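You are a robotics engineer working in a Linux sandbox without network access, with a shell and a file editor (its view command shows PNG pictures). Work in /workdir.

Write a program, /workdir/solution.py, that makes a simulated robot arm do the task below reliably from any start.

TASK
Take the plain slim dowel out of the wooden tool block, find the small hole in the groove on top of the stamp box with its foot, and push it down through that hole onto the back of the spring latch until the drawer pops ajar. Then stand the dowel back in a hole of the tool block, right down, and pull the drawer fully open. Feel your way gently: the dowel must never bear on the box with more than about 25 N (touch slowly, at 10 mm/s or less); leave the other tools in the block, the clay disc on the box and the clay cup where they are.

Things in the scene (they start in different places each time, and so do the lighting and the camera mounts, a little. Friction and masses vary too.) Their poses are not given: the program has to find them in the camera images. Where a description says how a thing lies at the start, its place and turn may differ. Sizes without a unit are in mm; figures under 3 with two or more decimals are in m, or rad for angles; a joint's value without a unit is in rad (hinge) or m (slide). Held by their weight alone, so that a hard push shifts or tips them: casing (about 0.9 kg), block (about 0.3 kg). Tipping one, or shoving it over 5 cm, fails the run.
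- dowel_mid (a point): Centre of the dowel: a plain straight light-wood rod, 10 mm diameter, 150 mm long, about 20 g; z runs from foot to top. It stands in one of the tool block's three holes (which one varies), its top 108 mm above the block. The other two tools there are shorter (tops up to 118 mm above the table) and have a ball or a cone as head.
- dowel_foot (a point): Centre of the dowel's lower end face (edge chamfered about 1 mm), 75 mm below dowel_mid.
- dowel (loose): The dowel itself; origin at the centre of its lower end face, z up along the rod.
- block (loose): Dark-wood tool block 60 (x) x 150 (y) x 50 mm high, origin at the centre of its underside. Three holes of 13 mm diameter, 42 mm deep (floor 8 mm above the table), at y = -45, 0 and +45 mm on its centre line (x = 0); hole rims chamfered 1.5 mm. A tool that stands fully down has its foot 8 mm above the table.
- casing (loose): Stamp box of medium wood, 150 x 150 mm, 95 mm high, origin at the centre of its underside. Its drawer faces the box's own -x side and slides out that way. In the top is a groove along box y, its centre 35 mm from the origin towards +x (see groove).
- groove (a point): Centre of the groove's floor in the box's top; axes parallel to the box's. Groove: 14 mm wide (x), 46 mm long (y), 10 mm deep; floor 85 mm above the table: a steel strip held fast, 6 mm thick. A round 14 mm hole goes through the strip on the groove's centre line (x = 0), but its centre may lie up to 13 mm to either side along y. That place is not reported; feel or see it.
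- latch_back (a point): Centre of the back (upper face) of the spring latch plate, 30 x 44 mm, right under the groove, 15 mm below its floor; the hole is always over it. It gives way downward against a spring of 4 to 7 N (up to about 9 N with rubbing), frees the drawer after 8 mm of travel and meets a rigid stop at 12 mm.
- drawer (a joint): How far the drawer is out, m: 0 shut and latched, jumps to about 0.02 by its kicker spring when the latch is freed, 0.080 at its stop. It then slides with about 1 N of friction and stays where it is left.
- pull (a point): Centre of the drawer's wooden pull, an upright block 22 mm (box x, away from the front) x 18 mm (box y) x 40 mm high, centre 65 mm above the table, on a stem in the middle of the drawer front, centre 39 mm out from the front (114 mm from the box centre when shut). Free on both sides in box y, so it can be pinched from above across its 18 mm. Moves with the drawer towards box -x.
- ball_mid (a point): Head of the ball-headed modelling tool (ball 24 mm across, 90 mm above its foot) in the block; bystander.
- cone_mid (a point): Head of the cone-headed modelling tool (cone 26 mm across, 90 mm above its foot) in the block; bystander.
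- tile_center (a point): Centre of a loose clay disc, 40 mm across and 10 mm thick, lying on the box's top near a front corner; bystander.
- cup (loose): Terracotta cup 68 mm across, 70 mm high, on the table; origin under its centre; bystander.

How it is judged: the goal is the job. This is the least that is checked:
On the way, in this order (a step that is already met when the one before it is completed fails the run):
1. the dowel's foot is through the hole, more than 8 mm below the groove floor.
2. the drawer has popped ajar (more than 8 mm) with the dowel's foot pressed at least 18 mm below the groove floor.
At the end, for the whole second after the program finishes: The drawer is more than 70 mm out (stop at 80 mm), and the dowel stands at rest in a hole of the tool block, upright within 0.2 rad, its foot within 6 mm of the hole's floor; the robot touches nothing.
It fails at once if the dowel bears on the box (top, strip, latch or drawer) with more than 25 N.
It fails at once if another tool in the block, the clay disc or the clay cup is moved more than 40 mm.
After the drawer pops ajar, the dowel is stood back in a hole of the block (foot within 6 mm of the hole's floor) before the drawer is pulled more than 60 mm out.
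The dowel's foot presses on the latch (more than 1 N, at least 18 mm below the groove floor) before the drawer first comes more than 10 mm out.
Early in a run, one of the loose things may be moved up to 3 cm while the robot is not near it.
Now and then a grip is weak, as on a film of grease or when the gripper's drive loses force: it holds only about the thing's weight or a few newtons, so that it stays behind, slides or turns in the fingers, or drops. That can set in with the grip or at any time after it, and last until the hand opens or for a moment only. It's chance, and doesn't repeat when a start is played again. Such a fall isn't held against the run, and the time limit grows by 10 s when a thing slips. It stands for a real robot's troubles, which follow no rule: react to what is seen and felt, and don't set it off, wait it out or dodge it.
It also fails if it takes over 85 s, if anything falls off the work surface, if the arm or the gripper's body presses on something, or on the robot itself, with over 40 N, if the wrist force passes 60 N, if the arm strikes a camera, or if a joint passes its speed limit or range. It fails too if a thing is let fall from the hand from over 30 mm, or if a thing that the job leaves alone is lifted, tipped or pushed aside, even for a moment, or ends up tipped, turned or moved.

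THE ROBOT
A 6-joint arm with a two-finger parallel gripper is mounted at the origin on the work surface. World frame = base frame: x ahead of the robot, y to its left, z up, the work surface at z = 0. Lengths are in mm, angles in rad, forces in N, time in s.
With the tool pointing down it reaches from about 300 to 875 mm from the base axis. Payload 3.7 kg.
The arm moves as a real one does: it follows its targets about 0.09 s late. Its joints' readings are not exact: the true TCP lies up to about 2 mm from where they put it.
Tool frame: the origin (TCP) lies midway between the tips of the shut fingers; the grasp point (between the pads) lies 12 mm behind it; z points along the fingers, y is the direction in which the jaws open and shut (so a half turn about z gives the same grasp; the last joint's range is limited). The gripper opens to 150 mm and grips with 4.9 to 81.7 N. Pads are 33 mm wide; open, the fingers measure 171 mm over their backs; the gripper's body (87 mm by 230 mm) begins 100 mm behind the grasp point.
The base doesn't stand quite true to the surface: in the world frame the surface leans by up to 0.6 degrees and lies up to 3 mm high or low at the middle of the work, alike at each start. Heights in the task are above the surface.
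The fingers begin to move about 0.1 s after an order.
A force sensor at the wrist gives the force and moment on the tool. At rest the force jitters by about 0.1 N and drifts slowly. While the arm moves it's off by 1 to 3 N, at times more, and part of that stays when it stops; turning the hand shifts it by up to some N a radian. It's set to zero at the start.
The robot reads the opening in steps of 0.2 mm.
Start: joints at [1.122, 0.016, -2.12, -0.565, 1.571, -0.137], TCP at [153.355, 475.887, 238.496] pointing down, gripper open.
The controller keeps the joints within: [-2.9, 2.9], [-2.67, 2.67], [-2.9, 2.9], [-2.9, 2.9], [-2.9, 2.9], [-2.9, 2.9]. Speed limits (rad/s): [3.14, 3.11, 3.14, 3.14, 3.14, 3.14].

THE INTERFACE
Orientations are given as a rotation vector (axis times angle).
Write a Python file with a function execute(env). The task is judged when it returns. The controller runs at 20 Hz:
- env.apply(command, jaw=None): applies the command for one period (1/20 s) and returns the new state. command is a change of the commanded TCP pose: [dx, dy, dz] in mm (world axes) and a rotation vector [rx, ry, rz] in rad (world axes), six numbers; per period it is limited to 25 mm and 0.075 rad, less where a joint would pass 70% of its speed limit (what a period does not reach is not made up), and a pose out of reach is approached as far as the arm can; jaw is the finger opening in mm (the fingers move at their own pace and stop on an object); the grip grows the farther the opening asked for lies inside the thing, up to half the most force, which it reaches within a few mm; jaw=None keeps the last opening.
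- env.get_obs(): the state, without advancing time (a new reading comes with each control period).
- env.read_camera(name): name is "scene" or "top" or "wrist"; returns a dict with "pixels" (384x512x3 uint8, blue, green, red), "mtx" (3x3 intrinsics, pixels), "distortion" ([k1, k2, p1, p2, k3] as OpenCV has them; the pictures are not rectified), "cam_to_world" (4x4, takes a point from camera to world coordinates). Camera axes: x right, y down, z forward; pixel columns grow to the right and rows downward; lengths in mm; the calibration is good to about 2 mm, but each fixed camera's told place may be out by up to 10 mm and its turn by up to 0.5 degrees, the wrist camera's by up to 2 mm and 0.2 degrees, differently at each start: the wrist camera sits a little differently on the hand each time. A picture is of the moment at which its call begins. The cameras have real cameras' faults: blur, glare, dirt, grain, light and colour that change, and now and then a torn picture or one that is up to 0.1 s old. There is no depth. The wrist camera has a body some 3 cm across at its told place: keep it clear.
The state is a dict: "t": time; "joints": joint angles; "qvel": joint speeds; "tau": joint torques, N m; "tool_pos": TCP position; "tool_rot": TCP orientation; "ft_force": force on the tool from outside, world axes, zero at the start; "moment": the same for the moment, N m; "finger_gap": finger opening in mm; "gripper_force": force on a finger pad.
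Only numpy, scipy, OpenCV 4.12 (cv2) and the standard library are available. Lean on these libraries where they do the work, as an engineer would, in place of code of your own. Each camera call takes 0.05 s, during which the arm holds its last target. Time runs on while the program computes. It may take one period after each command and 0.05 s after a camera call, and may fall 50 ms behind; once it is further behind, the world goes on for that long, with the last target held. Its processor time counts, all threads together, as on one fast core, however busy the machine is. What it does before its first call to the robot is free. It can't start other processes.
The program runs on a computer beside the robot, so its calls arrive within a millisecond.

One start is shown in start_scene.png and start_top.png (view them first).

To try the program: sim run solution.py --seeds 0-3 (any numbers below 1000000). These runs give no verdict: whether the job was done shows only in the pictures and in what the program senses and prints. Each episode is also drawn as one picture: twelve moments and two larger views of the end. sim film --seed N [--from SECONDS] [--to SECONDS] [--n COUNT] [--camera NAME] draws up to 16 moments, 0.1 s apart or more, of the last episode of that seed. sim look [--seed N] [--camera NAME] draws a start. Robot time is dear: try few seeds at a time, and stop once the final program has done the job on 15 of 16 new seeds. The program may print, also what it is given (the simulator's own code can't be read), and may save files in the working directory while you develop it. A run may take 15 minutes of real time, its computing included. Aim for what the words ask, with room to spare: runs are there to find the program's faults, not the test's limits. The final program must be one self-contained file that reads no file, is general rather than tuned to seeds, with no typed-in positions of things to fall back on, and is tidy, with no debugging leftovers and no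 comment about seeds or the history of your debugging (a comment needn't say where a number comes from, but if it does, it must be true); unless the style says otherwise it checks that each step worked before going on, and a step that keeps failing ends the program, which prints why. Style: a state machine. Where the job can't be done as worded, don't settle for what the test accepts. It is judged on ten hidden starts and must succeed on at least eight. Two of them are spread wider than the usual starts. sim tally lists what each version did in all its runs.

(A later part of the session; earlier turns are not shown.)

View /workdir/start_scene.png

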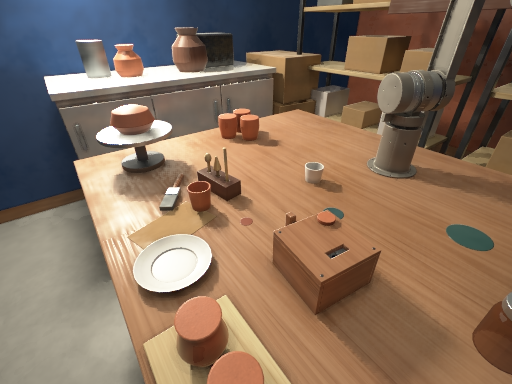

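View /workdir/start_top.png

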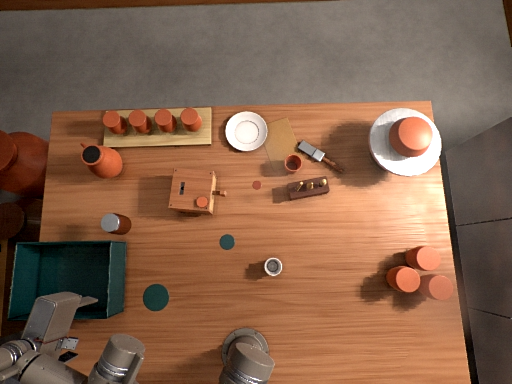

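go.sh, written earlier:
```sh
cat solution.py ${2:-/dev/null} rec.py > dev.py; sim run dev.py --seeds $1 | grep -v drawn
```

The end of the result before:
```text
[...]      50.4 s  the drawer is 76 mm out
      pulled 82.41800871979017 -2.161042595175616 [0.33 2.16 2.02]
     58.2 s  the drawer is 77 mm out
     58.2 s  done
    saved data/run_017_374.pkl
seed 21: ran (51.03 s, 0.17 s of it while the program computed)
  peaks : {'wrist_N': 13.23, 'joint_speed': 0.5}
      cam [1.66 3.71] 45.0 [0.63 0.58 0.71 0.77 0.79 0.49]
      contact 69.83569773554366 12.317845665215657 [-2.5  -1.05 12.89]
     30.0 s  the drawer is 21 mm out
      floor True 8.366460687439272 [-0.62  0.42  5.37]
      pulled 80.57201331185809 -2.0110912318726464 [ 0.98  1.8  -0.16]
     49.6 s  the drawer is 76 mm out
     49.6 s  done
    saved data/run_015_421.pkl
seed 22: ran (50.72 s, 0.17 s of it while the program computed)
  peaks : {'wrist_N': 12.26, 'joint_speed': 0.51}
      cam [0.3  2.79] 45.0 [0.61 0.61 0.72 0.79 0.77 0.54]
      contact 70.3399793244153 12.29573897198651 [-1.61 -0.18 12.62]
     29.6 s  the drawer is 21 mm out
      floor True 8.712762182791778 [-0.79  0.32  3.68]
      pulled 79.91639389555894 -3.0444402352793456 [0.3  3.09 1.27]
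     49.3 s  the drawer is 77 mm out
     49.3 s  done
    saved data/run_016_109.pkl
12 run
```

```bash
cd /workdir; cat > t6.py <<'E'
from solution import *;import pickle,glob,io,contextlib
np.set_printoptions(precision=2,suppress=True,linewidth=200,legacy='1.25')
def views(n):
    log,shots=pickle.load(open(glob.glob('data/run_%03d_*'%n)[0],'rb'));w=[s for s in shots[1:] if s['name']=='wrist']
    return [View(w[i:i+2],w[i]['obs']) for i in range(0,len(w),2)]
if __name__=='__main__':
  S=[]
  for n in range(7,14):
    v=views(n)[-1];box=fit_box(v,guess_grooves(v,v.eye[:2],90)[0])
    xs=np.arange(-165,-135,.25);img=0.3*v.light-v.red
    p=v.plan(box,xs,np.r_[-55:-15:3.,15:55:3.],80,img).mean(1);g=np.gradient(p)
    ys=span(75,.25);q=np.gradient(v.plan(box,np.arange(-153,-147.),ys,80,img).mean(0))
    print(xs[g.argmax()],xs[g.argmin()],ys[q.argmax()],ys[q.argmin()])
E
python3 t6.py
cat > fault.py <<'E'

import glob as _g
_PLAN = FAULTS
_step = Arm.step; _say = Job.say; _F = {}
def say(self, text):
    _say(self, text)
    if 'plan' not in _F:
        _F['plan'] = _PLAN[int(abs(self.arm.env.read_camera('top')['cam_to_world'][0,3])*1000) % len(_PLAN)]; print('FAULT', _F['plan'])
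    if text == _F['plan'][0] and 't0' not in _F: _F['t0'] = self.arm.obs['t'] + _F['plan'][1]
def step(self, shift=(0,0,0), spin=(0,0,0), jaw=None):
    if jaw is not None: _F['jaw'] = jaw
    if 't0' in _F and self.obs['t'] >= _F['t0'] and not _F.get('over'):
        if self.obs['t'] > _F['t0'] + _F['plan'][3] or (jaw or 0) > 12: _F['over'] = True; jaw = _F['jaw']
        else: jaw = _F['plan'][2]
    _step(self, shift, spin, jaw)
Job.say = say; Arm.step = step
E
cat > look_lost.py <<'E'
def _p(self):
    for a in (-.4,.4):
        self.arm.move(np.r_[SURVEY_RADIUS*rot2(a)[:,0],SURVEY_Z],pointing_down(a),settle=.3,jaw=150);self.arm.look()
    raise GiveUp('x')
Job.find_lost_dowel=_p
_r=Job.run
E
sed -i 's/level(box, 89)/level(box, 80)/' solution.py
(sed "s/FAULTS/[('find_hole',.3,14,.3),('find_hole',1.2,14,.3),('find_hole',1.7,14,.3),('find_hole',3.2,14,.3),('lift_dowel',2.2,14,.3)]/" fault.py; cat look_lost.py) > f.py; bash go.sh 30-35 f.py | grep -E "seed|FAULT|left|saved"
```

```text
-156.0 -144.5 -65.5 66.5
-156.0 -144.5 -66.25 67.5
-155.5 -144.0 -64.25 -66.0
-155.75 -144.5 -65.0 66.5
-155.5 -144.0 -65.5 66.25
-155.75 -145.0 -66.0 -73.0
-155.75 -144.5 -65.5 66.25
seed 30: ran (24.44 s, 0.24 s of it while the program computed)
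    FAULT ('find_hole', 3.2, 14, 0.3)
     18.9 s  the dowel has left the fingers
    saved data/run_022_398.pkl
seed 31: ran (22.8 s)
    FAULT ('find_hole', 3.2, 14, 0.3)
    saved data/run_021_153.pkl
seed 32: ran (23.22 s, 0.23 s of it while the program computed)
    FAULT ('find_hole', 1.7, 14, 0.3)
     17.6 s  the dowel has left the fingers
    saved data/run_020_518.pkl
seed 33: ran (20.32 s, 0.17 s of it while the program computed)
    FAULT ('find_hole', 0.3, 14, 0.3)
     15.6 s  the dowel has left the fingers
    saved data/run_019_361.pkl
seed 34: ran (23.02 s, 0.17 s of it while the program computed)
    FAULT ('find_hole', 1.7, 14, 0.3)
     17.5 s  the dowel has left the fingers
    saved data/run_024_749.pkl
seed 35: ran (22.41 s, 0.16 s of it while the program computed)
    FAULT ('find_hole', 1.2, 14, 0.3)
     17.0 s  the dowel has left the fingers
    saved data/run_023_585.pkl
```

```bash
cd /workdir; python3 - <<'E'
from mont import *;import pickle,glob
I=[]
for n in range(19,25):
    log,shots=pickle.load(open(glob.glob('data/run_%03d_*'%n)[0],'rb'));w=[s for s in shots[1:] if s['name']=='wrist']
    I+=[w[-3]['pixels'][:320],w[-1]['pixels'][:320]]
mont(I,4)
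E
sim run dev.py --seeds 31 | tail -22
```

View /workdir/m.png

```text
seed 31: ran (22.8 s)
  peaks (forces smoothed over 0.04 s; joint_speed as a share of its limit): {'wrist_N': 1.55, 'joint_speed': 0.44}
  printed:
      0.0 s  find_box
    FAULT ('find_hole', 3.2, 14, 0.3)
     21.4 s  giving up: no stamp box is to be seen
    saved data/run_025_153.pkl
seed 31 drawn, picture: /workdir/pics/film_61_31.png
1 run
```

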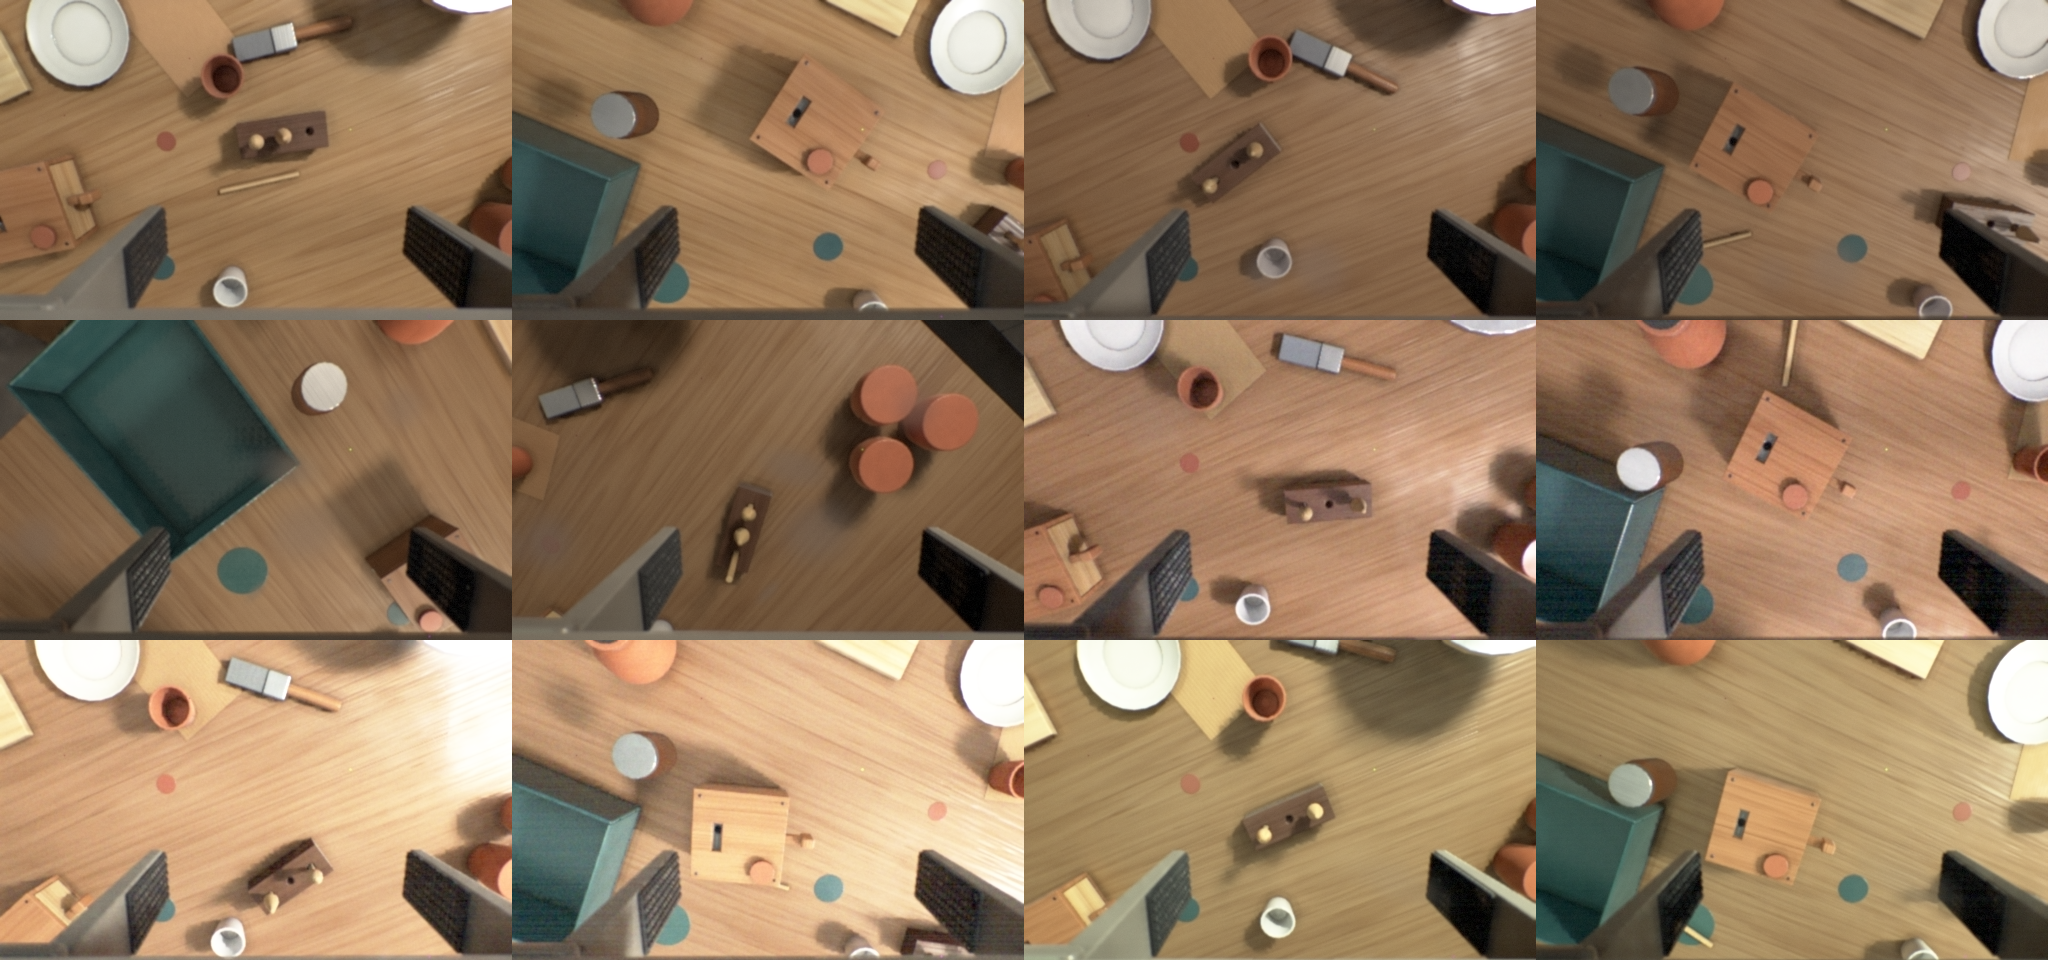

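```bash
cd /workdir; python3 show.py 25 m.png; cat > t7.py <<'E'
from t6 import *
import solution
for v in views(25)[:5]:
    g=guess_grooves(v,v.eye[:2],200);print(v.eye,g[:2],[fit_box(v,q) for q in g[:2]])
E
python3 t7.py
```

View /workdir/m.png

```text
[603.89 274.11 639.51] [] []
[ 618.08 -242.13  636.75] [] []
[364.82 -66.29 438.3 ] [] []
[352.22 -54.35 452.89] [] []
[340.3  -41.58 467.52] [] []
```

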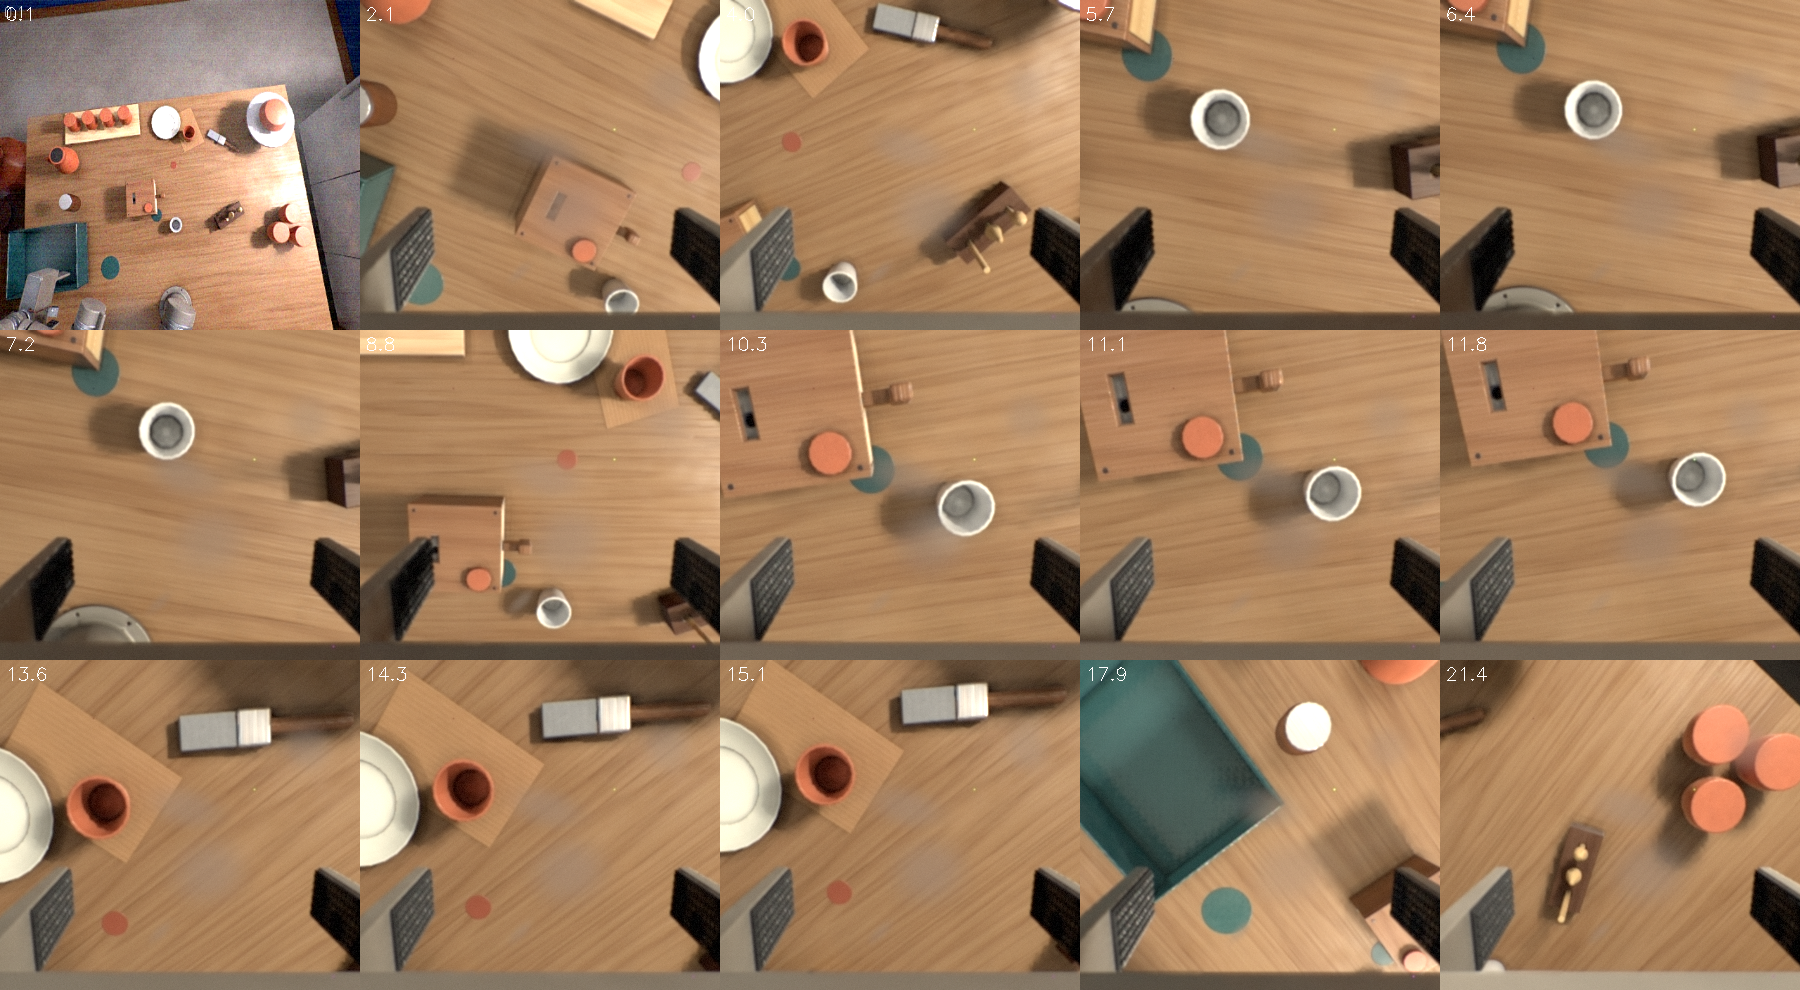

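```bash
cd /workdir; python3 - <<'E'
s=open('solution.py').read()
def rep(a,b):
    global s
    assert s.count(a)==1,(a,s.count(a)); s=s.replace(a,b)
rep("SURVEY_RADIUS, SURVEY_BEARINGS = 585.0, (0.4, -0.4, 0.0, 0.9, -0.9)\n",
"# Overlapping viewpoints over the arm's reach, as (radius, bearing to either side).\nSURVEY = ((585, 0.4), (500, 0.25), (560, 0.7), (640, 0.1))\n")
rep('''def guess_grooves(view, centre, half):
    """Rough poses of what may be the box's groove."""''','''def guess_grooves(view, centre, half, least):
    """Rough poses of what may be the box's groove."""''')
rep("edges, yaw), 18, 0.6)","edges, yaw), 18, least)")
rep("def tool_scores(",'''def find_box(view, centre, half):
    """The pose of the box whose groove lies within `half` of a point, or None."""
    fits = (fit_box(view, groove) for groove in guess_grooves(view, centre, half, 0.3)[:5])
    return next((fit for fit in fits if fit is not None), None)


def guess_boxes(view, centre, half):
    """Where the groove may be: on a box confirmed by its screws, or else at any very clear slot."""
    box = find_box(view, centre, half)
    return guess_grooves(view, centre, half, 0.75) if box is None else [np.r_[place(box, GROOVE_X, 0, 0), box[3]]]


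def tool_scores(''')
rep('''    def survey(self, guess, bearings):
        """Yield the guesses from views that together cover the arm's reach."""
        for angle in bearings:
            direction = rot2(angle)[:, 0]
            self.arm.move(np.r_[SURVEY_RADIUS * direction, SURVEY_Z], pointing_down(angle), settle=0.3)
            yield from guess(self.arm.look(), (SURVEY_RADIUS - 20) * direction, 310)[:2]
''','''    def survey(self, guess, first_side):
        """Yield the guesses from views that together cover the arm's reach."""
        for side in (first_side, -first_side):
            for radius, angle in SURVEY:
                spot = radius * rot2(side * angle)[:, 0]
                self.arm.move(np.r_[spot, SURVEY_Z], pointing_down(side * angle), settle=0.3)
                yield from guess(self.arm.look(), spot, 310)[:2]
''')
rep('''            fits = (fit_box(view, groove) for groove in guess_grooves(view, over, 90)[:2])
            box = next((fit for fit in fits if fit is not None), None)
''','''            box = find_box(view, over, 90)
''')
rep("over + [-12, 12, 0], z + 15","over + [-20, 20, 0], z + 15")
rep('''    def find_box(self):
        for groove in self.survey(guess_grooves, SURVEY_BEARINGS):''','''    def locate_box(self):
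        for groove in self.survey(guess_boxes, np.copysign(1, self.arm.pos[1])):''')
s=s.replace("self.find_box","self.locate_box").replace("self.find_block","self.locate_block").replace("def find_block","def locate_block").replace("self.find_hole","self.locate_hole").replace("def find_hole(self","def locate_hole(self")
rep('''        away = -0.4 * np.sign(self.box[1])
        for guess in self.survey(guess_blocks, sorted(SURVEY_BEARINGS, key=lambda b: abs(b - away))):''','''        for guess in self.survey(guess_blocks, np.copysign(1, -self.box[1])):''')
rep('''def find_foot(view, length, centres):
    """Where the held dowel's foot appears in the plane `length` beyond the fingertips (tool x, y), or None."""
''','''def find_foot(view, length, expected_x, ys):
    """Where the held dowel's foot appears in the plane `length` beyond the fingertips (tool x, y), or None.

    It takes a clearer picture to place the foot far from where it is expected.
    """
    centres = grid(expected_x + np.arange(-12, 24, 0.25), ys)
''')
rep('''    print("  foot"''','''    score -= 0.12 * (abs(centres[:, 0] - expected_x) > 3)
    print("  foot"''')
rep("grid(grip.x + np.arange(-12, 24, 0.25), ys))","grip.x, ys)")
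rep("(x, s * 65, 0, s)","(x, s * 66, 0, s)")
rep("[(-75, y, -1, 0) for y in ys] + [(-65, y, 1, 0) for y in ys[::2]]","[(-75.5, y, -1, 0) for y in ys] + [(-64.5, y, 1, 0) for y in ys[::2]]")
rep('''

# ---------------------------------------------------------------- the arm''','''

def pale_ridge(view):
    return 0.5 * view.light - 3 * view.red


def guess_lying(view, centre, half, surface):
    """Rough poses (the rod along y) of what may be the dowel lying on a surface of that height."""
    scan = Scan(view, centre, half, 86, 2.0)
    pale, clear = scan.plan(surface + 5, cv2.GaussianBlur(pale_ridge(view), (0, 0), 0.7)), scan.plan(surface + 5, view.clear)
    stations = grid([0], span(66, 6))

    def score(yaw):
        shifted = (cv2.warpAffine(pale, np.c_[np.eye(2), s * 4.5 * rot2(yaw)[::-1, 0]], pale.shape,
                                  borderMode=cv2.BORDER_REPLICATE) for s in (-1, 1))
        ridge = saturate((pale - np.maximum(*shifted)) / 0.15) * clear
        return scan.mean(ridge, stations, yaw) - 0.3 * np.maximum(scan.mean(ridge, grid([0], [-86, -82, 82, 86]), yaw), 0)

    return scan.best(score, 90, 0.25)


def fit_lying(view, guess, surface):
    """The lying dowel's pose from its sides and ends, and a score."""
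    def rim(pose, edges, centres):
        return saturate(view.fall(level(pose, surface + 5), centres, edges, pale_ridge(view), 2.0) / 0.15).mean(1)

    edges = np.array([(5 * s, y, s, 0) for s in (-1, 1) for y in span(60, 5)], float)
    ends = np.array([(x, 75 * s, 0, s) for s in (-1, 1) for x in span(3, 1.5)], float)
    across, lengthwise = grid(span(4, 0.5), [0]), grid([0], span(15, 0.5))
    pose = max((guess + [0, 0, 0, yaw] for yaw in span(0.04, 0.005)), key=lambda p: rim(p, edges, across).max())
    sides = rim(pose, edges, across)
    pose[:3] = place(pose, *across[np.argmax(sides)], 0)
    tips = rim(pose, ends, lengthwise)
    pose[:3] = place(pose, *lengthwise[np.argmax(tips)], 0)
    return pose, (sides.max() + tips.max()) / 2


# ---------------------------------------------------------------- the arm''')
open('solution.py','w').write(s)
E
cat > t7.py <<'E'
from t6 import *
from mont import *
import time
for v in views(25)[:2]: print(guess_boxes(v,v.tcp,310))
I=[]
for n in (19,20,22,23,24):
  for v in views(n)[-2:]:
    t=time.process_time();G=guess_lying(v,v.tcp,280,0);print(n,round(time.process_time()-t,2),[np.r_[fit_lying(v,g,0)] for g in G[:4]])
    a=pale_ridge(v);im=cv2.cvtColor(np.clip((a-np.median(a))*200+128,0,255).astype('u1'),8)
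    for g in G[:4]:
        for p in v.project(place(fit_lying(v,g,0)[0],0,np.array([-75,75]),5)): cv2.circle(im,p.round().astype(int),2,(0,0,255),-1)
    I.append(im[:320])
mont(I,4)
E
python3 t7.py
```

View /workdir/m.png

```text
[array([482.88, 160.14,   3.06,   1.54])]
[]
19 0.22 [array([ 489.12, -192.83,    0.  ,    2.97,    0.69]), array([745.79, -35.84,   0.  ,   3.1 ,   0.26]), array([657.74, -41.78,   0.  ,   0.05,   0.28]), array([ 659.88, -101.8 ,    0.  ,    0.01,    0.29])]
19 0.22 [array([298.53, 498.97,   0.  ,   1.55,   0.45]), array([536.94, 239.52,   0.  ,   2.96,   0.27]), array([655.05, -38.89,   0.  ,   0.06,   0.25]), array([418.74, 392.09,   0.  ,  -0.01,   0.23])]
20 0.24 [array([711.71,  53.05,   0.  ,   0.03,   0.2 ]), array([ 491.16, -260.95,    0.  ,    3.15,    0.19]), array([ 286.51, -295.44,    0.  ,    0.01,    0.16]), array([ 536.37, -270.45,    0.  ,    3.12,    0.28])]
20 0.22 [array([295.06, 498.87,   0.  ,   1.56,   0.43]), array([307.09, 314.45,   0.  ,   0.65,   0.57]), array([434.37, 486.89,   0.  ,   3.04,   0.22]), array([696.58, 368.68,   0.  ,   3.07,   0.29])]
22 0.23 [array([ 420.96, -419.73,    0.  ,    0.07,    0.29]), array([ 423.49, -201.55,    0.  ,    3.07,    0.25]), array([ 422.74, -487.61,    0.  ,   -0.04,    0.23]), array([ 398.21, -296.2 ,    0.  ,    3.08,    0.19])]
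22 0.23 [array([736.73, 331.63,   0.  ,   1.83,   0.65]), array([402.05, 387.11,   0.  ,  -0.01,   0.38]), array([652.04, 106.6 ,   0.  ,   0.03,   0.25]), array([650.97, 140.57,   0.  ,   0.03,   0.24])]
23 0.26 [array([ 645.94, -377.57,    0.  ,    2.44,    0.27]), array([718.63,  25.16,   0.  ,   0.04,   0.23]), array([ 633.76, -235.22,    0.  ,    3.12,    0.19]), array([ 559.53, -242.27,    0.  ,    3.1 ,    0.18])]
23 0.25 [array([718.06,  26.47,   0.  ,   0.04,   0.31]), array([767.24, 157.95,   0.  ,   3.14,   0.22]), array([532.26, 139.95,   0.  ,   0.  ,   0.27]), array([567.64, 248.94,   0.  ,   3.12,   0.22])]
24 0.25 [array([ 526.98, -212.13,    0.  ,   -0.01,    0.38]), array([723.71, -37.09,   0.  ,   0.03,   0.2 ]), array([ 281.98, -294.62,    0.  ,    3.14,    0.17]), array([ 662.98, -342.12,    0.  ,    0.  ,    0.23])]
24 0.25 [array([295.29, 495.14,   0.  ,   1.55,   0.46]), array([678.56, -67.02,   0.  ,   3.09,   0.25]), array([438.58, 240.92,   0.  ,   0.11,   0.29]), array([534.27, 115.03,   0.  ,   0.03,   0.23])]
```

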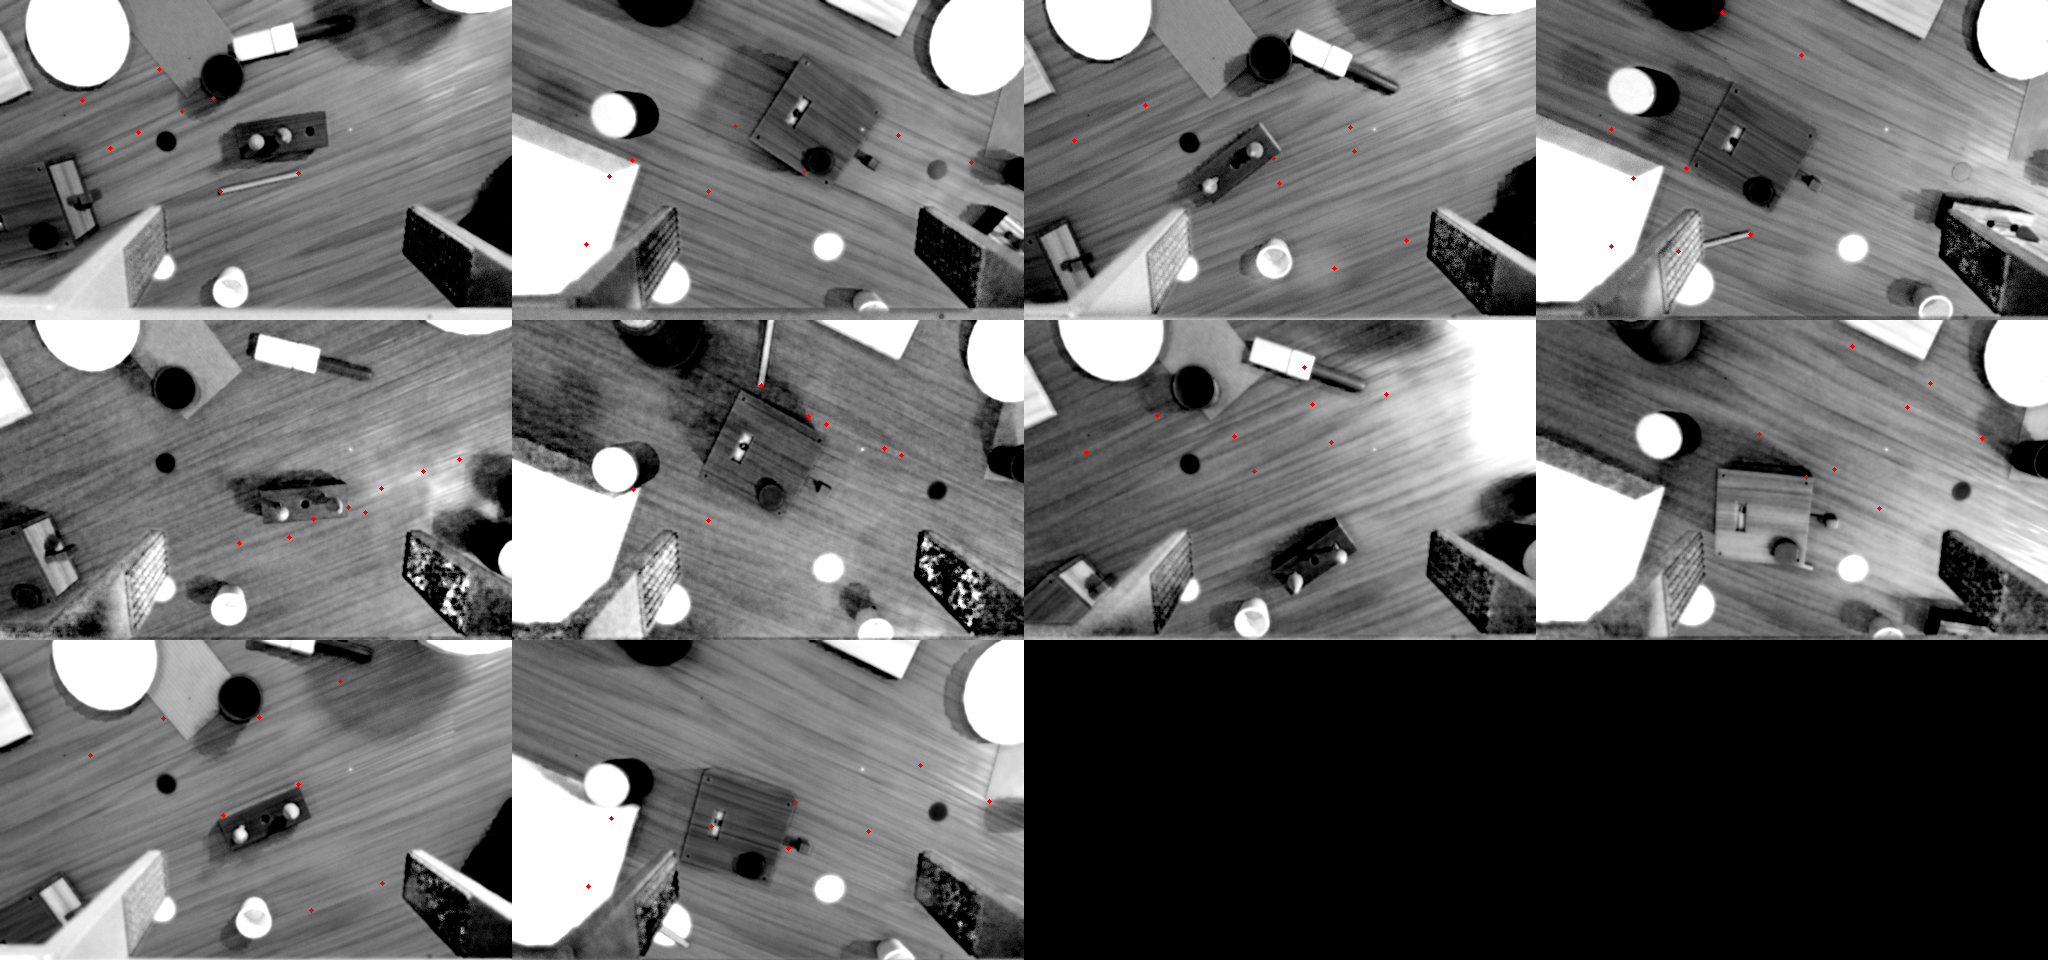

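```bash
cd /workdir; python3 - <<'E'
s=open('solution.py').read()
def rep(a,b):
    global s
    assert s.count(a)==1,(a,s.count(a)); s=s.replace(a,b)
def between(a,b,new):
    global s
    i=s.index(a);j=s.index(b,i);s=s[:i]+new+s[j:]
rep('''def pointing_down(yaw):
    return Rot.from_euler("xz", [np.pi, yaw])''','''def heading(yaw):
    return np.array([np.cos(yaw), np.sin(yaw), 0.0])


def hand_turn(yaw, lean=0.0):
    """The hand with its x axis heading for `yaw` and the fingers leaning that way from straight down."""
    return Rot.from_euler("xyz", [np.pi, -lean, yaw])''')
rep('''def pale_ridge(view):
    return 0.5 * view.light - 3 * view.red
''','''def pale_wood(view):
    """High where the picture is bright and, like the dowel, a little less red than the table."""
    return 0.5 * view.light - 3 * abs(view.red - np.median(view.red[:ROW_LIMIT:4, ::4]) + 0.12)
''')
rep('''    pale, clear = scan.plan(surface + 5, cv2.GaussianBlur(pale_ridge(view), (0, 0), 0.7)), scan.plan(surface + 5, view.clear)
''','''    pale = scan.plan(surface + 5, cv2.GaussianBlur(pale_wood(view), (0, 0), 0.7))
    clear = scan.plan(surface + 5, view.clear)
''')
rep('''    stations = grid([0], span(66, 6))
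''','''    rod, beyond = grid([0], span(66, 6)), grid([0], [-86, -82, 82, 86])
''')
rep("scan.mean(ridge, stations, yaw) - 0.3 * np.maximum(scan.mean(ridge, grid([0], [-86, -82, 82, 86]), yaw), 0)","scan.mean(ridge, rod, yaw) - 0.3 * np.maximum(scan.mean(ridge, beyond, yaw), 0)")
rep("edges, pale_ridge(view), 2.0) / 0.15).mean(1)\n\n","edges, pale, 2.0) / 0.15).mean(1)\n\n    pale = pale_wood(view)\n")
rep('''    return pose, (sides.max() + tips.max()) / 2
''','''    return (sides.max() + tips.max()) / 2, pose


def find_lying(view, centre, half, box):
    """The pose of the dowel lying on the table or on the box, its z that of the surface; or None."""
    found = []
    for surface, middle, reach in ((box[2], centre, half), (box[2] + BOX_TOP, box, 70)):
        for guess in guess_lying(view, middle, reach, surface)[:3]:
            score, pose = fit_lying(view, guess, surface)
            x, y = rot2(-box[3]) @ (pose - box)[:2]
            on_drawer = -175 < x < -70 and abs(y) < 45 and abs(np.sin(pose[3] - box[3])) < 0.1
            print("  lying", pose, score, on_drawer)  #DBG
            if score > 0.47 and not on_drawer and (max(abs(x), abs(y)) < 75) == (surface > box[2]):
                found.append((score, pose + [0, 0, surface, 0]))
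    return max(found, key=lambda fit: fit[0])[1] if found else None
''')
rep('''"""The lying dowel's pose from its sides and ends, and a score."""''','''"""A score for a lying dowel's sides and ends near a guess, and its best pose."""''')
rep('''    yaw = property(lambda self: bearing(self.turn.apply([1, 0, 0])))
''','''    lean = property(lambda self: np.arcsin(self.turn.apply([1, 0, 0])[2]))

    @property
    def yaw(self):
        """The hand's heading, counted as the last joint turns: within half a turn of the arm's bearing."""
        ahead = bearing(self.goal)
        return ahead + bearing(rot2(-ahead) @ self.turn.apply([1, 0, 0])[:2])

    def easy_yaw(self, yaw, at):
        """Of a heading and its opposite, the one that suits the last joint at a place and needs little turning."""
        return nearest(yaw, bearing(at) + np.clip(self.yaw - bearing(at), -0.8, 0.8))
''')
between("    def move(self, to, turn","    def move_to_height",'''    def move(self, to, yaw=None, lean=0.0, speed=450.0, jaw=None, settle=0.2):
        """Move along a straight line, starting and stopping softly; more softly with the dowel in hand.

        Without a yaw the hand keeps its turn.
        """
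        start, angles = self.goal, np.array([self.yaw, self.lean])
        shift = np.asarray(to, float) - start
        swing = np.zeros(2) if yaw is None else [yaw, lean] - angles
        length, acceleration = np.linalg.norm(shift), 800 if self.holding else 1500
        seconds = max(1.5 * length / speed, 1.5 * np.linalg.norm(swing) / 1.4, np.sqrt(6 * length / acceleration), DT)
        s = np.linspace(0, 1, int(np.ceil(seconds / DT)) + 1)[1:]
        for share in s * s * (3 - 2 * s):
            spin = hand_turn(*angles + share * swing) * self.turn.inv()
            self.step(start + share * shift - self.goal, spin.as_rotvec(), jaw)
        self.wait(settle)

''')
between("        turn = pointing_down(nearest(yaw, bearing(point)))","        return self.look()",'''        yaw = self.easy_yaw(yaw, point)
        spot = point[:2] - hand_turn(yaw).apply(self.eye)[:2]
        radius = np.linalg.norm(spot)
        self.move(np.r_[spot * np.clip(radius, *REACH) / radius, z], yaw, jaw=jaw, settle=0.3)
''')
rep("TOUCH_SPEED = 8.0\n","REACH = (315.0, 800.0)\nTOUCH_SPEED = 8.0\n")
rep("spot = radius * rot2(side * angle)[:, 0]","spot = radius * heading(side * angle)[:2]")
rep("pointing_down(side * angle)","side * angle")
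rep("        turn = pointing_down(nearest(self.block[3] + np.pi / 2, arm.yaw))\n","        yaw = arm.easy_yaw(self.block[3] + np.pi / 2, self.block)\n")
rep("185), turn, jaw","185), yaw, jaw")
rep("-np.r_[rot2(self.box[3])[:, 0], 0]","-heading(self.box[3])")
rep("pointing_down(nearest(self.box[3], arm.yaw))","arm.easy_yaw(self.box[3], pull)")
rep('''                state = self.find_lost_dowel
''','''                self.last_held = self.arm.pos
                state = self.after_drop
''')
rep("        self.drawer = 0.0\n","        self.drawer = 0.0\n        self.last_held = self.lying = None  # where the dowel was let go, and its pose if it fell\n        self.put_back = 0  # how often it was stood back for a better grip\n")
rep('''        if moved or arm.obs["gripper_force"] < FIRM_GRIP:
''','''        if (moved or arm.obs["gripper_force"] < FIRM_GRIP) and self.put_back < 2:
            self.put_back += 1
''')
between("    def stand_dowel(self)","    def let_go",'''    def stand_dowel(self):
        arm, grip = self.arm, self.grip
        over = place(self.block, 0, self.socket_y, 0) - grip.offset(arm.turn)
        arm.move(np.r_[over[:2], arm.goal[2] - 30], settle=0)
        self.aim(place(self.block, 0, self.socket_y, BLOCK_TOP + 10))
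        self.lower_into_block()
        return self.let_go

    def lower_into_block(self):
        """Lower the dowel to its hole's floor, feeling round the rim if the foot lands on that."""
        arm, grip, table = self.arm, self.grip, self.block[2]
        lowest = table + BLOCK_TOP + 4
        for dx, dy in ((0, 0), (0, 4), (0, -4), (4, 0), (-4, 0), (5, 5), (5, -5), (-5, 5), (-5, -5)):
            self.hover(place(self.block, dx, self.socket_y + dy, BLOCK_TOP + 6))
            arm.tare()
            if not arm.feel_down(table + BLOCK_TOP - 8 + grip.shortest, 4.0, 10):
                break
            arm.halt()
            self.say("the foot is on the rim")
            grip.touched(arm.pos[2] - table - BLOCK_TOP)
            arm.move_to_height(arm.pos[2] + 6, settle=0)
        else:
            raise GiveUp("the dowel finds no way into the block")
        if not arm.feel_down(max(table + HOLE_FLOOR + 7 + grip.length, lowest), 5.0, 30):
            arm.feel_down(max(table + HOLE_FLOOR - 5 + grip.shortest, lowest), 3.0)
        arm.halt()
        print("  floor", arm.pos[2] - table - grip.length, arm.load)  #DBG

''')
rep('''        self.arm.holding = False
        self.arm.set_jaw(34)
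''','''        self.arm.holding, self.last_held = False, self.arm.pos
        self.arm.set_jaw(34)
''')
rep("return self.pick_up_dowel","return self.seek_dowel")
between("    def find_lost_dowel","    def pull_drawer","")
rep('''

def execute(env):''','''
    # States that bring a fallen dowel back to the block

    def after_drop(self):
        self.arm.move_to_height(max(self.arm.goal[2], LOOK_Z), jaw=34, settle=0.4)
        socket = place(self.block, 0, self.socket_y, 0)
        return self.check_dowel if np.linalg.norm((self.last_held - socket)[:2]) < 20 else self.seek_dowel

    def seek_dowel(self):
        arm = self.arm
        outward, left = heading(bearing(self.last_held)), heading(bearing(self.last_held) + np.pi / 2)
        for shift in (20 * outward, -130 * outward + 80 * left, 150 * outward, -100 * outward - 150 * left):
            over = self.last_held + shift
            view = arm.look_down_on(over, SURVEY_Z - 40, bearing(over), jaw=10)
            guess = find_lying(view, view.tcp, 300, self.box)
            if guess is not None:
                view = arm.look_down_on(guess, LOOK_Z, guess[3], jaw=28)
                self.lying = find_lying(view, guess, 70, self.box)
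                if self.lying is not None:
                    return self.pick_up_dowel
        raise GiveUp("the fallen dowel is nowhere to be seen")

    def pick_up_dowel(self):
        """Take the lying dowel near its top. It fell foot first, so the foot is the end nearer to where it left."""
        arm = self.arm
        footward = heading(self.lying[3] + np.pi / 2)
        footward *= np.copysign(1, footward @ (self.last_held - self.lying[:3]))
        spot = self.lying[:3] + footward * (DOWEL / 2 - RESCUE_LENGTH)
        if not REACH[0] - 20 < np.linalg.norm(spot[:2]) < REACH[1] + 60:
            raise GiveUp("the fallen dowel is out of reach")
        yaw = arm.easy_yaw(bearing(footward), spot)
        self.foot_side = np.sign(heading(yaw) @ footward)
        arm.move(np.r_[spot[:2], 170], yaw)
        arm.tare()
        if arm.feel_down(spot[2] + 14, 8.0, 70) or not arm.feel_down(spot[2] - 10, 3.0, 10) or arm.pos[2] > spot[2] + 6:
            arm.move_to_height(LOOK_Z)
            raise GiveUp("the fingers cannot get down to the fallen dowel")
        arm.move_to_height(arm.pos[2] + 1, settle=0)
        arm.set_jaw(0)
        if not self.has_dowel():
            arm.set_jaw(28)
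            arm.move_to_height(LOOK_Z)
            return self.seek_dowel
        arm.holding = True
        arm.move_to_height(165, settle=0)
        return self.shift_grip

    def shift_grip(self):
        """Rest the dowel on the box, its top end sticking out in front, and grip it again with the hand at 45 degrees."""
        arm, side = self.arm, self.foot_side
        spot = place(self.box, -97, 0, BOX_TOP)
        yaw = bearing(spot) + bearing(rot2(-bearing(spot)) @ (side * heading(self.box[3]))[:2])
        arm.move(np.r_[spot[:2], 165], yaw, settle=0)
        arm.take_bearings()
        arm.move(spot + [0, 0, 8], speed=200)
        arm.tare()
        if not arm.feel_down(spot[2] - 6, 1.5):
            self.say("the dowel did not meet the box")
        arm.halt()
        arm.holding, self.last_held = False, spot + RESCUE_LENGTH * heading(self.box[3])
        arm.set_jaw(15)
        arm.move(arm.goal + [0, 0, 4], yaw, side * np.pi / 4)
        arm.set_jaw(0)
        if not self.has_dowel():
            arm.set_jaw(28)
            arm.move_to_height(LOOK_Z)
            return self.seek_dowel
        arm.holding = True
        return self.stand_fallen_dowel

    def stand_fallen_dowel(self):
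        """Swing the hand over to 45 degrees the other way, which puts the dowel upright, and lower it into the block."""
        arm = self.arm
        socket = place(self.block, 0, self.socket_y, 0)
        arm.move_to_height(arm.goal[2] + 60, settle=0)
        arm.move(arm.goal + [0, 0, 100], arm.yaw, -arm.lean / 3, settle=0)
        arm.move(socket + [0, 0, 135 + RESCUE_LENGTH], nearest(bearing(socket) + np.pi / 2, arm.yaw),
                 -self.foot_side * np.pi / 4)
        arm.take_bearings()
        self.grip = SlantedGrip(RESCUE_LENGTH)
        self.lower_into_block()
        return self.let_go


def execute(env):''')
rep('''

# ---------------------------------------------------------------- the job''','''

class SlantedGrip:
    """The dowel hanging upright from a leaning hand, its foot `length` below the fingertips."""

    def __init__(self, length):
        self.length = self.shortest = length

    def offset(self, turn):
        return np.array([0, 0, -self.length])

    def touched(self, length):
        self.length = self.shortest = length


# ---------------------------------------------------------------- the job''')
rep('''        if not 7 < arm.obs["finger_gap"] < 12 or arm.obs["gripper_force"] < FIRM_GRIP:''','''        if not self.has_dowel():''')
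rep('''    # Looking
''','''    def has_dowel(self):
        return 7 < self.arm.obs["finger_gap"] < 12 and self.arm.obs["gripper_force"] > FIRM_GRIP

    # Looking
''')
rep("FIRM_GRIP = 25.0\n","FIRM_GRIP = 25.0\nRESCUE_LENGTH = 110.0  # how far from its foot a fallen dowel is gripped\n")
rep("        self.put_back = 0","        self.foot_side = 1  # +1 if a fallen dowel was picked up with its foot towards the hand's +x\n        self.put_back = 0")
rep('''        self.arm.move(point - self.grip.offset(self.arm.turn), speed=200, settle=0.3)
''','''        self.arm.move(point - self.grip.offset(self.arm.turn), speed=200, settle=0.25)
''')
open('solution.py','w').write(s)
E
sed "s/FAULTS/[('locate_hole',.3,14,.3),('locate_hole',1.2,14,.3),('locate_hole',1.7,14,.3),('locate_hole',3.2,14,.3),('lift_dowel',2.2,14,.3)]/" fault.py > f.py; bash go.sh 31-33 f.py | grep -v "  foot"
```

```text
seed 31: ran (57.53 s, 0.53 s of it while the program computed)
  peaks (forces smoothed over 0.04 s; joint_speed as a share of its limit): {'wrist_N': 19.85, 'joint_speed': 0.49}
  printed:
      0.0 s  locate_box
    FAULT ('locate_hole', 3.2, 14, 0.3)
      box [481.1  123.86   4.15   1.54]
      3.6 s  locate_block
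      block [ 355.82 -338.81    0.      0.35] [ 354.7  -339.21    1.42    0.37]
      block [ 345.7  -339.21    0.      0.35] [ 347.93 -338.68    1.43    0.38]
      cam [1.65 4.56] 45.0 [0.65 0.63 0.73 0.78 0.8  0.51]
      9.4 s  grasp_dowel
     12.2 s  lift_dowel
     15.1 s  locate_hole
      box [479.86 128.2    4.12   1.54]
      hole 4.5
     18.7 s  press_latch
     18.9 s  the dowel has left the fingers
     18.9 s  after_drop
     19.3 s  seek_dowel
      lying [643.25 165.56   0.     1.56] 0.6497911 False
      lying [681.48  93.17   0.     0.04] 0.36397332 False
      lying [682.9   49.16   0.     0.03] 0.19984229 False
      lying [537.83 164.49   0.     1.63] 0.39502048 False
      lying [643.28 167.62   0.     1.56] 0.7967292 False
      lying [549.19 125.26   0.     3.09] 0.330167 False
     22.4 s  pick_up_dowel
     30.2 s  shift_grip
     36.0 s  stand_fallen_dowel
     41.7 s  the foot is on the rim
     43.5 s  the foot is on the rim
     45.2 s  the foot is on the rim
     47.0 s  the foot is on the rim
     48.8 s  the foot is on the rim
     50.6 s  the foot is on the rim
     52.3 s  the foot is on the rim
     54.2 s  the foot is on the rim
     56.0 s  the foot is on the rim
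     56.2 s  giving up: the dowel finds no way into the block
    saved data/run_027_153.pkl
seed 32: ran (27.73 s, 0.53 s of it while the program computed)
  peaks (forces smoothed over 0.04 s; joint_speed as a share of its limit): {'wrist_N': 25.55, 'joint_speed': 0.63}
  printed:
      0.0 s  locate_box
    FAULT ('locate_hole', 1.7, 14, 0.3)
      box [517.99 303.88   5.01   1.43]
      3.6 s  locate_block
      block [ 556.82 -134.81    0.      0.26] [ 559.1  -133.69    2.13    0.26]
      block [ 559.1  -130.69    0.      0.26] [ 559.69 -130.02    0.72    0.26]
      cam [0.93 2.46] 0.0 [0.63 0.86 0.55 0.75 0.36 0.78]
      9.6 s  grasp_dowel
     12.4 s  lift_dowel
     15.3 s  locate_hole
     17.6 s  the dowel has left the fingers
     17.6 s  after_drop
     18.0 s  seek_dowel
      lying [389.61 379.61   0.     0.65] 0.741119 False
      lying [407.67 536.8    0.     3.14] 0.46062618 False
      lying [218.15 449.77   0.     1.56] 0.29644927 False
      lying [454.69 365.59   0.     3.03] 0.3417631 False
      lying [389.21 378.81   0.     0.64] 0.76705885 False
      lying [448.52 323.18   0.     3.01] 0.3072783 False
     20.8 s  pick_up_dowel
     26.4 s  giving up: the fingers cannot get down to the fallen dowel
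    saved data/run_026_518.pkl
seed 33: ran (85.11 s, 0.56 s of it while the program computed)
  peaks (forces smoothed over 0.04 s; joint_speed as a share of its limit): {'wrist_N': 21.7, 'joint_speed': 0.59}
  printed:
      0.0 s  locate_box
    FAULT ('locate_hole', 0.3, 14, 0.3)
      box [607.72 192.32   3.59   1.39]
      3.5 s  locate_block
      block [ 556.82 -266.81    0.      2.88] [ 558.45 -263.63    0.71    2.89]
      block [ 552.45 -263.63    0.      2.88] [ 553.39 -262.07    0.72    2.89]
      cam [2.54 2.77] 45.0 [0.57 0.6  0.82 0.8  0.77 0.44]
      9.2 s  grasp_dowel
     12.0 s  lift_dowel
     14.9 s  locate_hole
     15.7 s  the dowel has left the fingers
     15.7 s  after_drop
     16.2 s  seek_dowel
      lying [ 494.07 -212.45    0.      2.9 ] 0.7082503 False
      lying [ 292.98 -475.12    0.      0.04] 0.3339864 False
      lying [742.36 -33.65   0.     3.11] 0.2775225 False
      lying [543.23 200.21   0.     2.9 ] 0.35949826 False
      lying [ 493.89 -213.3     0.      2.9 ] 0.7365325 False
      lying [ 457.45 -158.44    0.     -0.01] 0.244484 False
     19.2 s  pick_up_dowel
     26.9 s  shift_grip
     32.5 s  stand_fallen_dowel
      floor 8.715452227463814 [-0.22  0.53  3.4 ]
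     40.9 s  let_go
     42.0 s  check_dowel
      block [ 553.71 -260.3     0.      2.88] [ 555.66 -259.79    0.      2.89]
      tools [0.61 0.59 0.77 0.81 0.78 0.45]
     43.2 s  grasp_dowel
     45.7 s  lift_dowel
     48.6 s  locate_hole
      box [605.78 195.52   3.42   1.39]
      hole 2.25
     52.2 s  press_latch
      contact 69.05328731370707 12.253088030948135 [-2.12 -1.04 12.46]
     60.3 s  pressed the latch
     60.3 s  withdraw
     61.7 s  check_drawer
      box [606.   195.35   3.27   1.39]
      drawer 23.0 0.72679716
     63.7 s  the drawer is 23 mm out
     63.7 s  carry_back
      block [ 555.66 -262.79    0.      2.88] [ 555.88 -260.      0.      2.89]
     67.3 s  stand_dowel
      floor 9.034220886418453 [-1.4   1.63  4.83]
     73.1 s  let_go
     74.3 s  check_dowel
      block [ 552.88 -263.      0.      2.88] [ 555.66 -260.38    0.71    2.89]
      tools [0.6  0.58 0.76 0.81 0.78 0.44]
     75.0 s  pull_drawer
      pull 17.715999999999998 40.84865391254425 [-0.37 -0.55 -0.12]
      pulled 80.38420455734448 -3.369000021145464 [1.87 3.08 0.24]
     81.7 s  check_open
      box [605.79 195.     3.64   1.38]
      drawer 80.0 0.7327422
     83.7 s  the drawer is 80 mm out
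     83.7 s  done
    saved data/run_028_361.pkl
3 run
```

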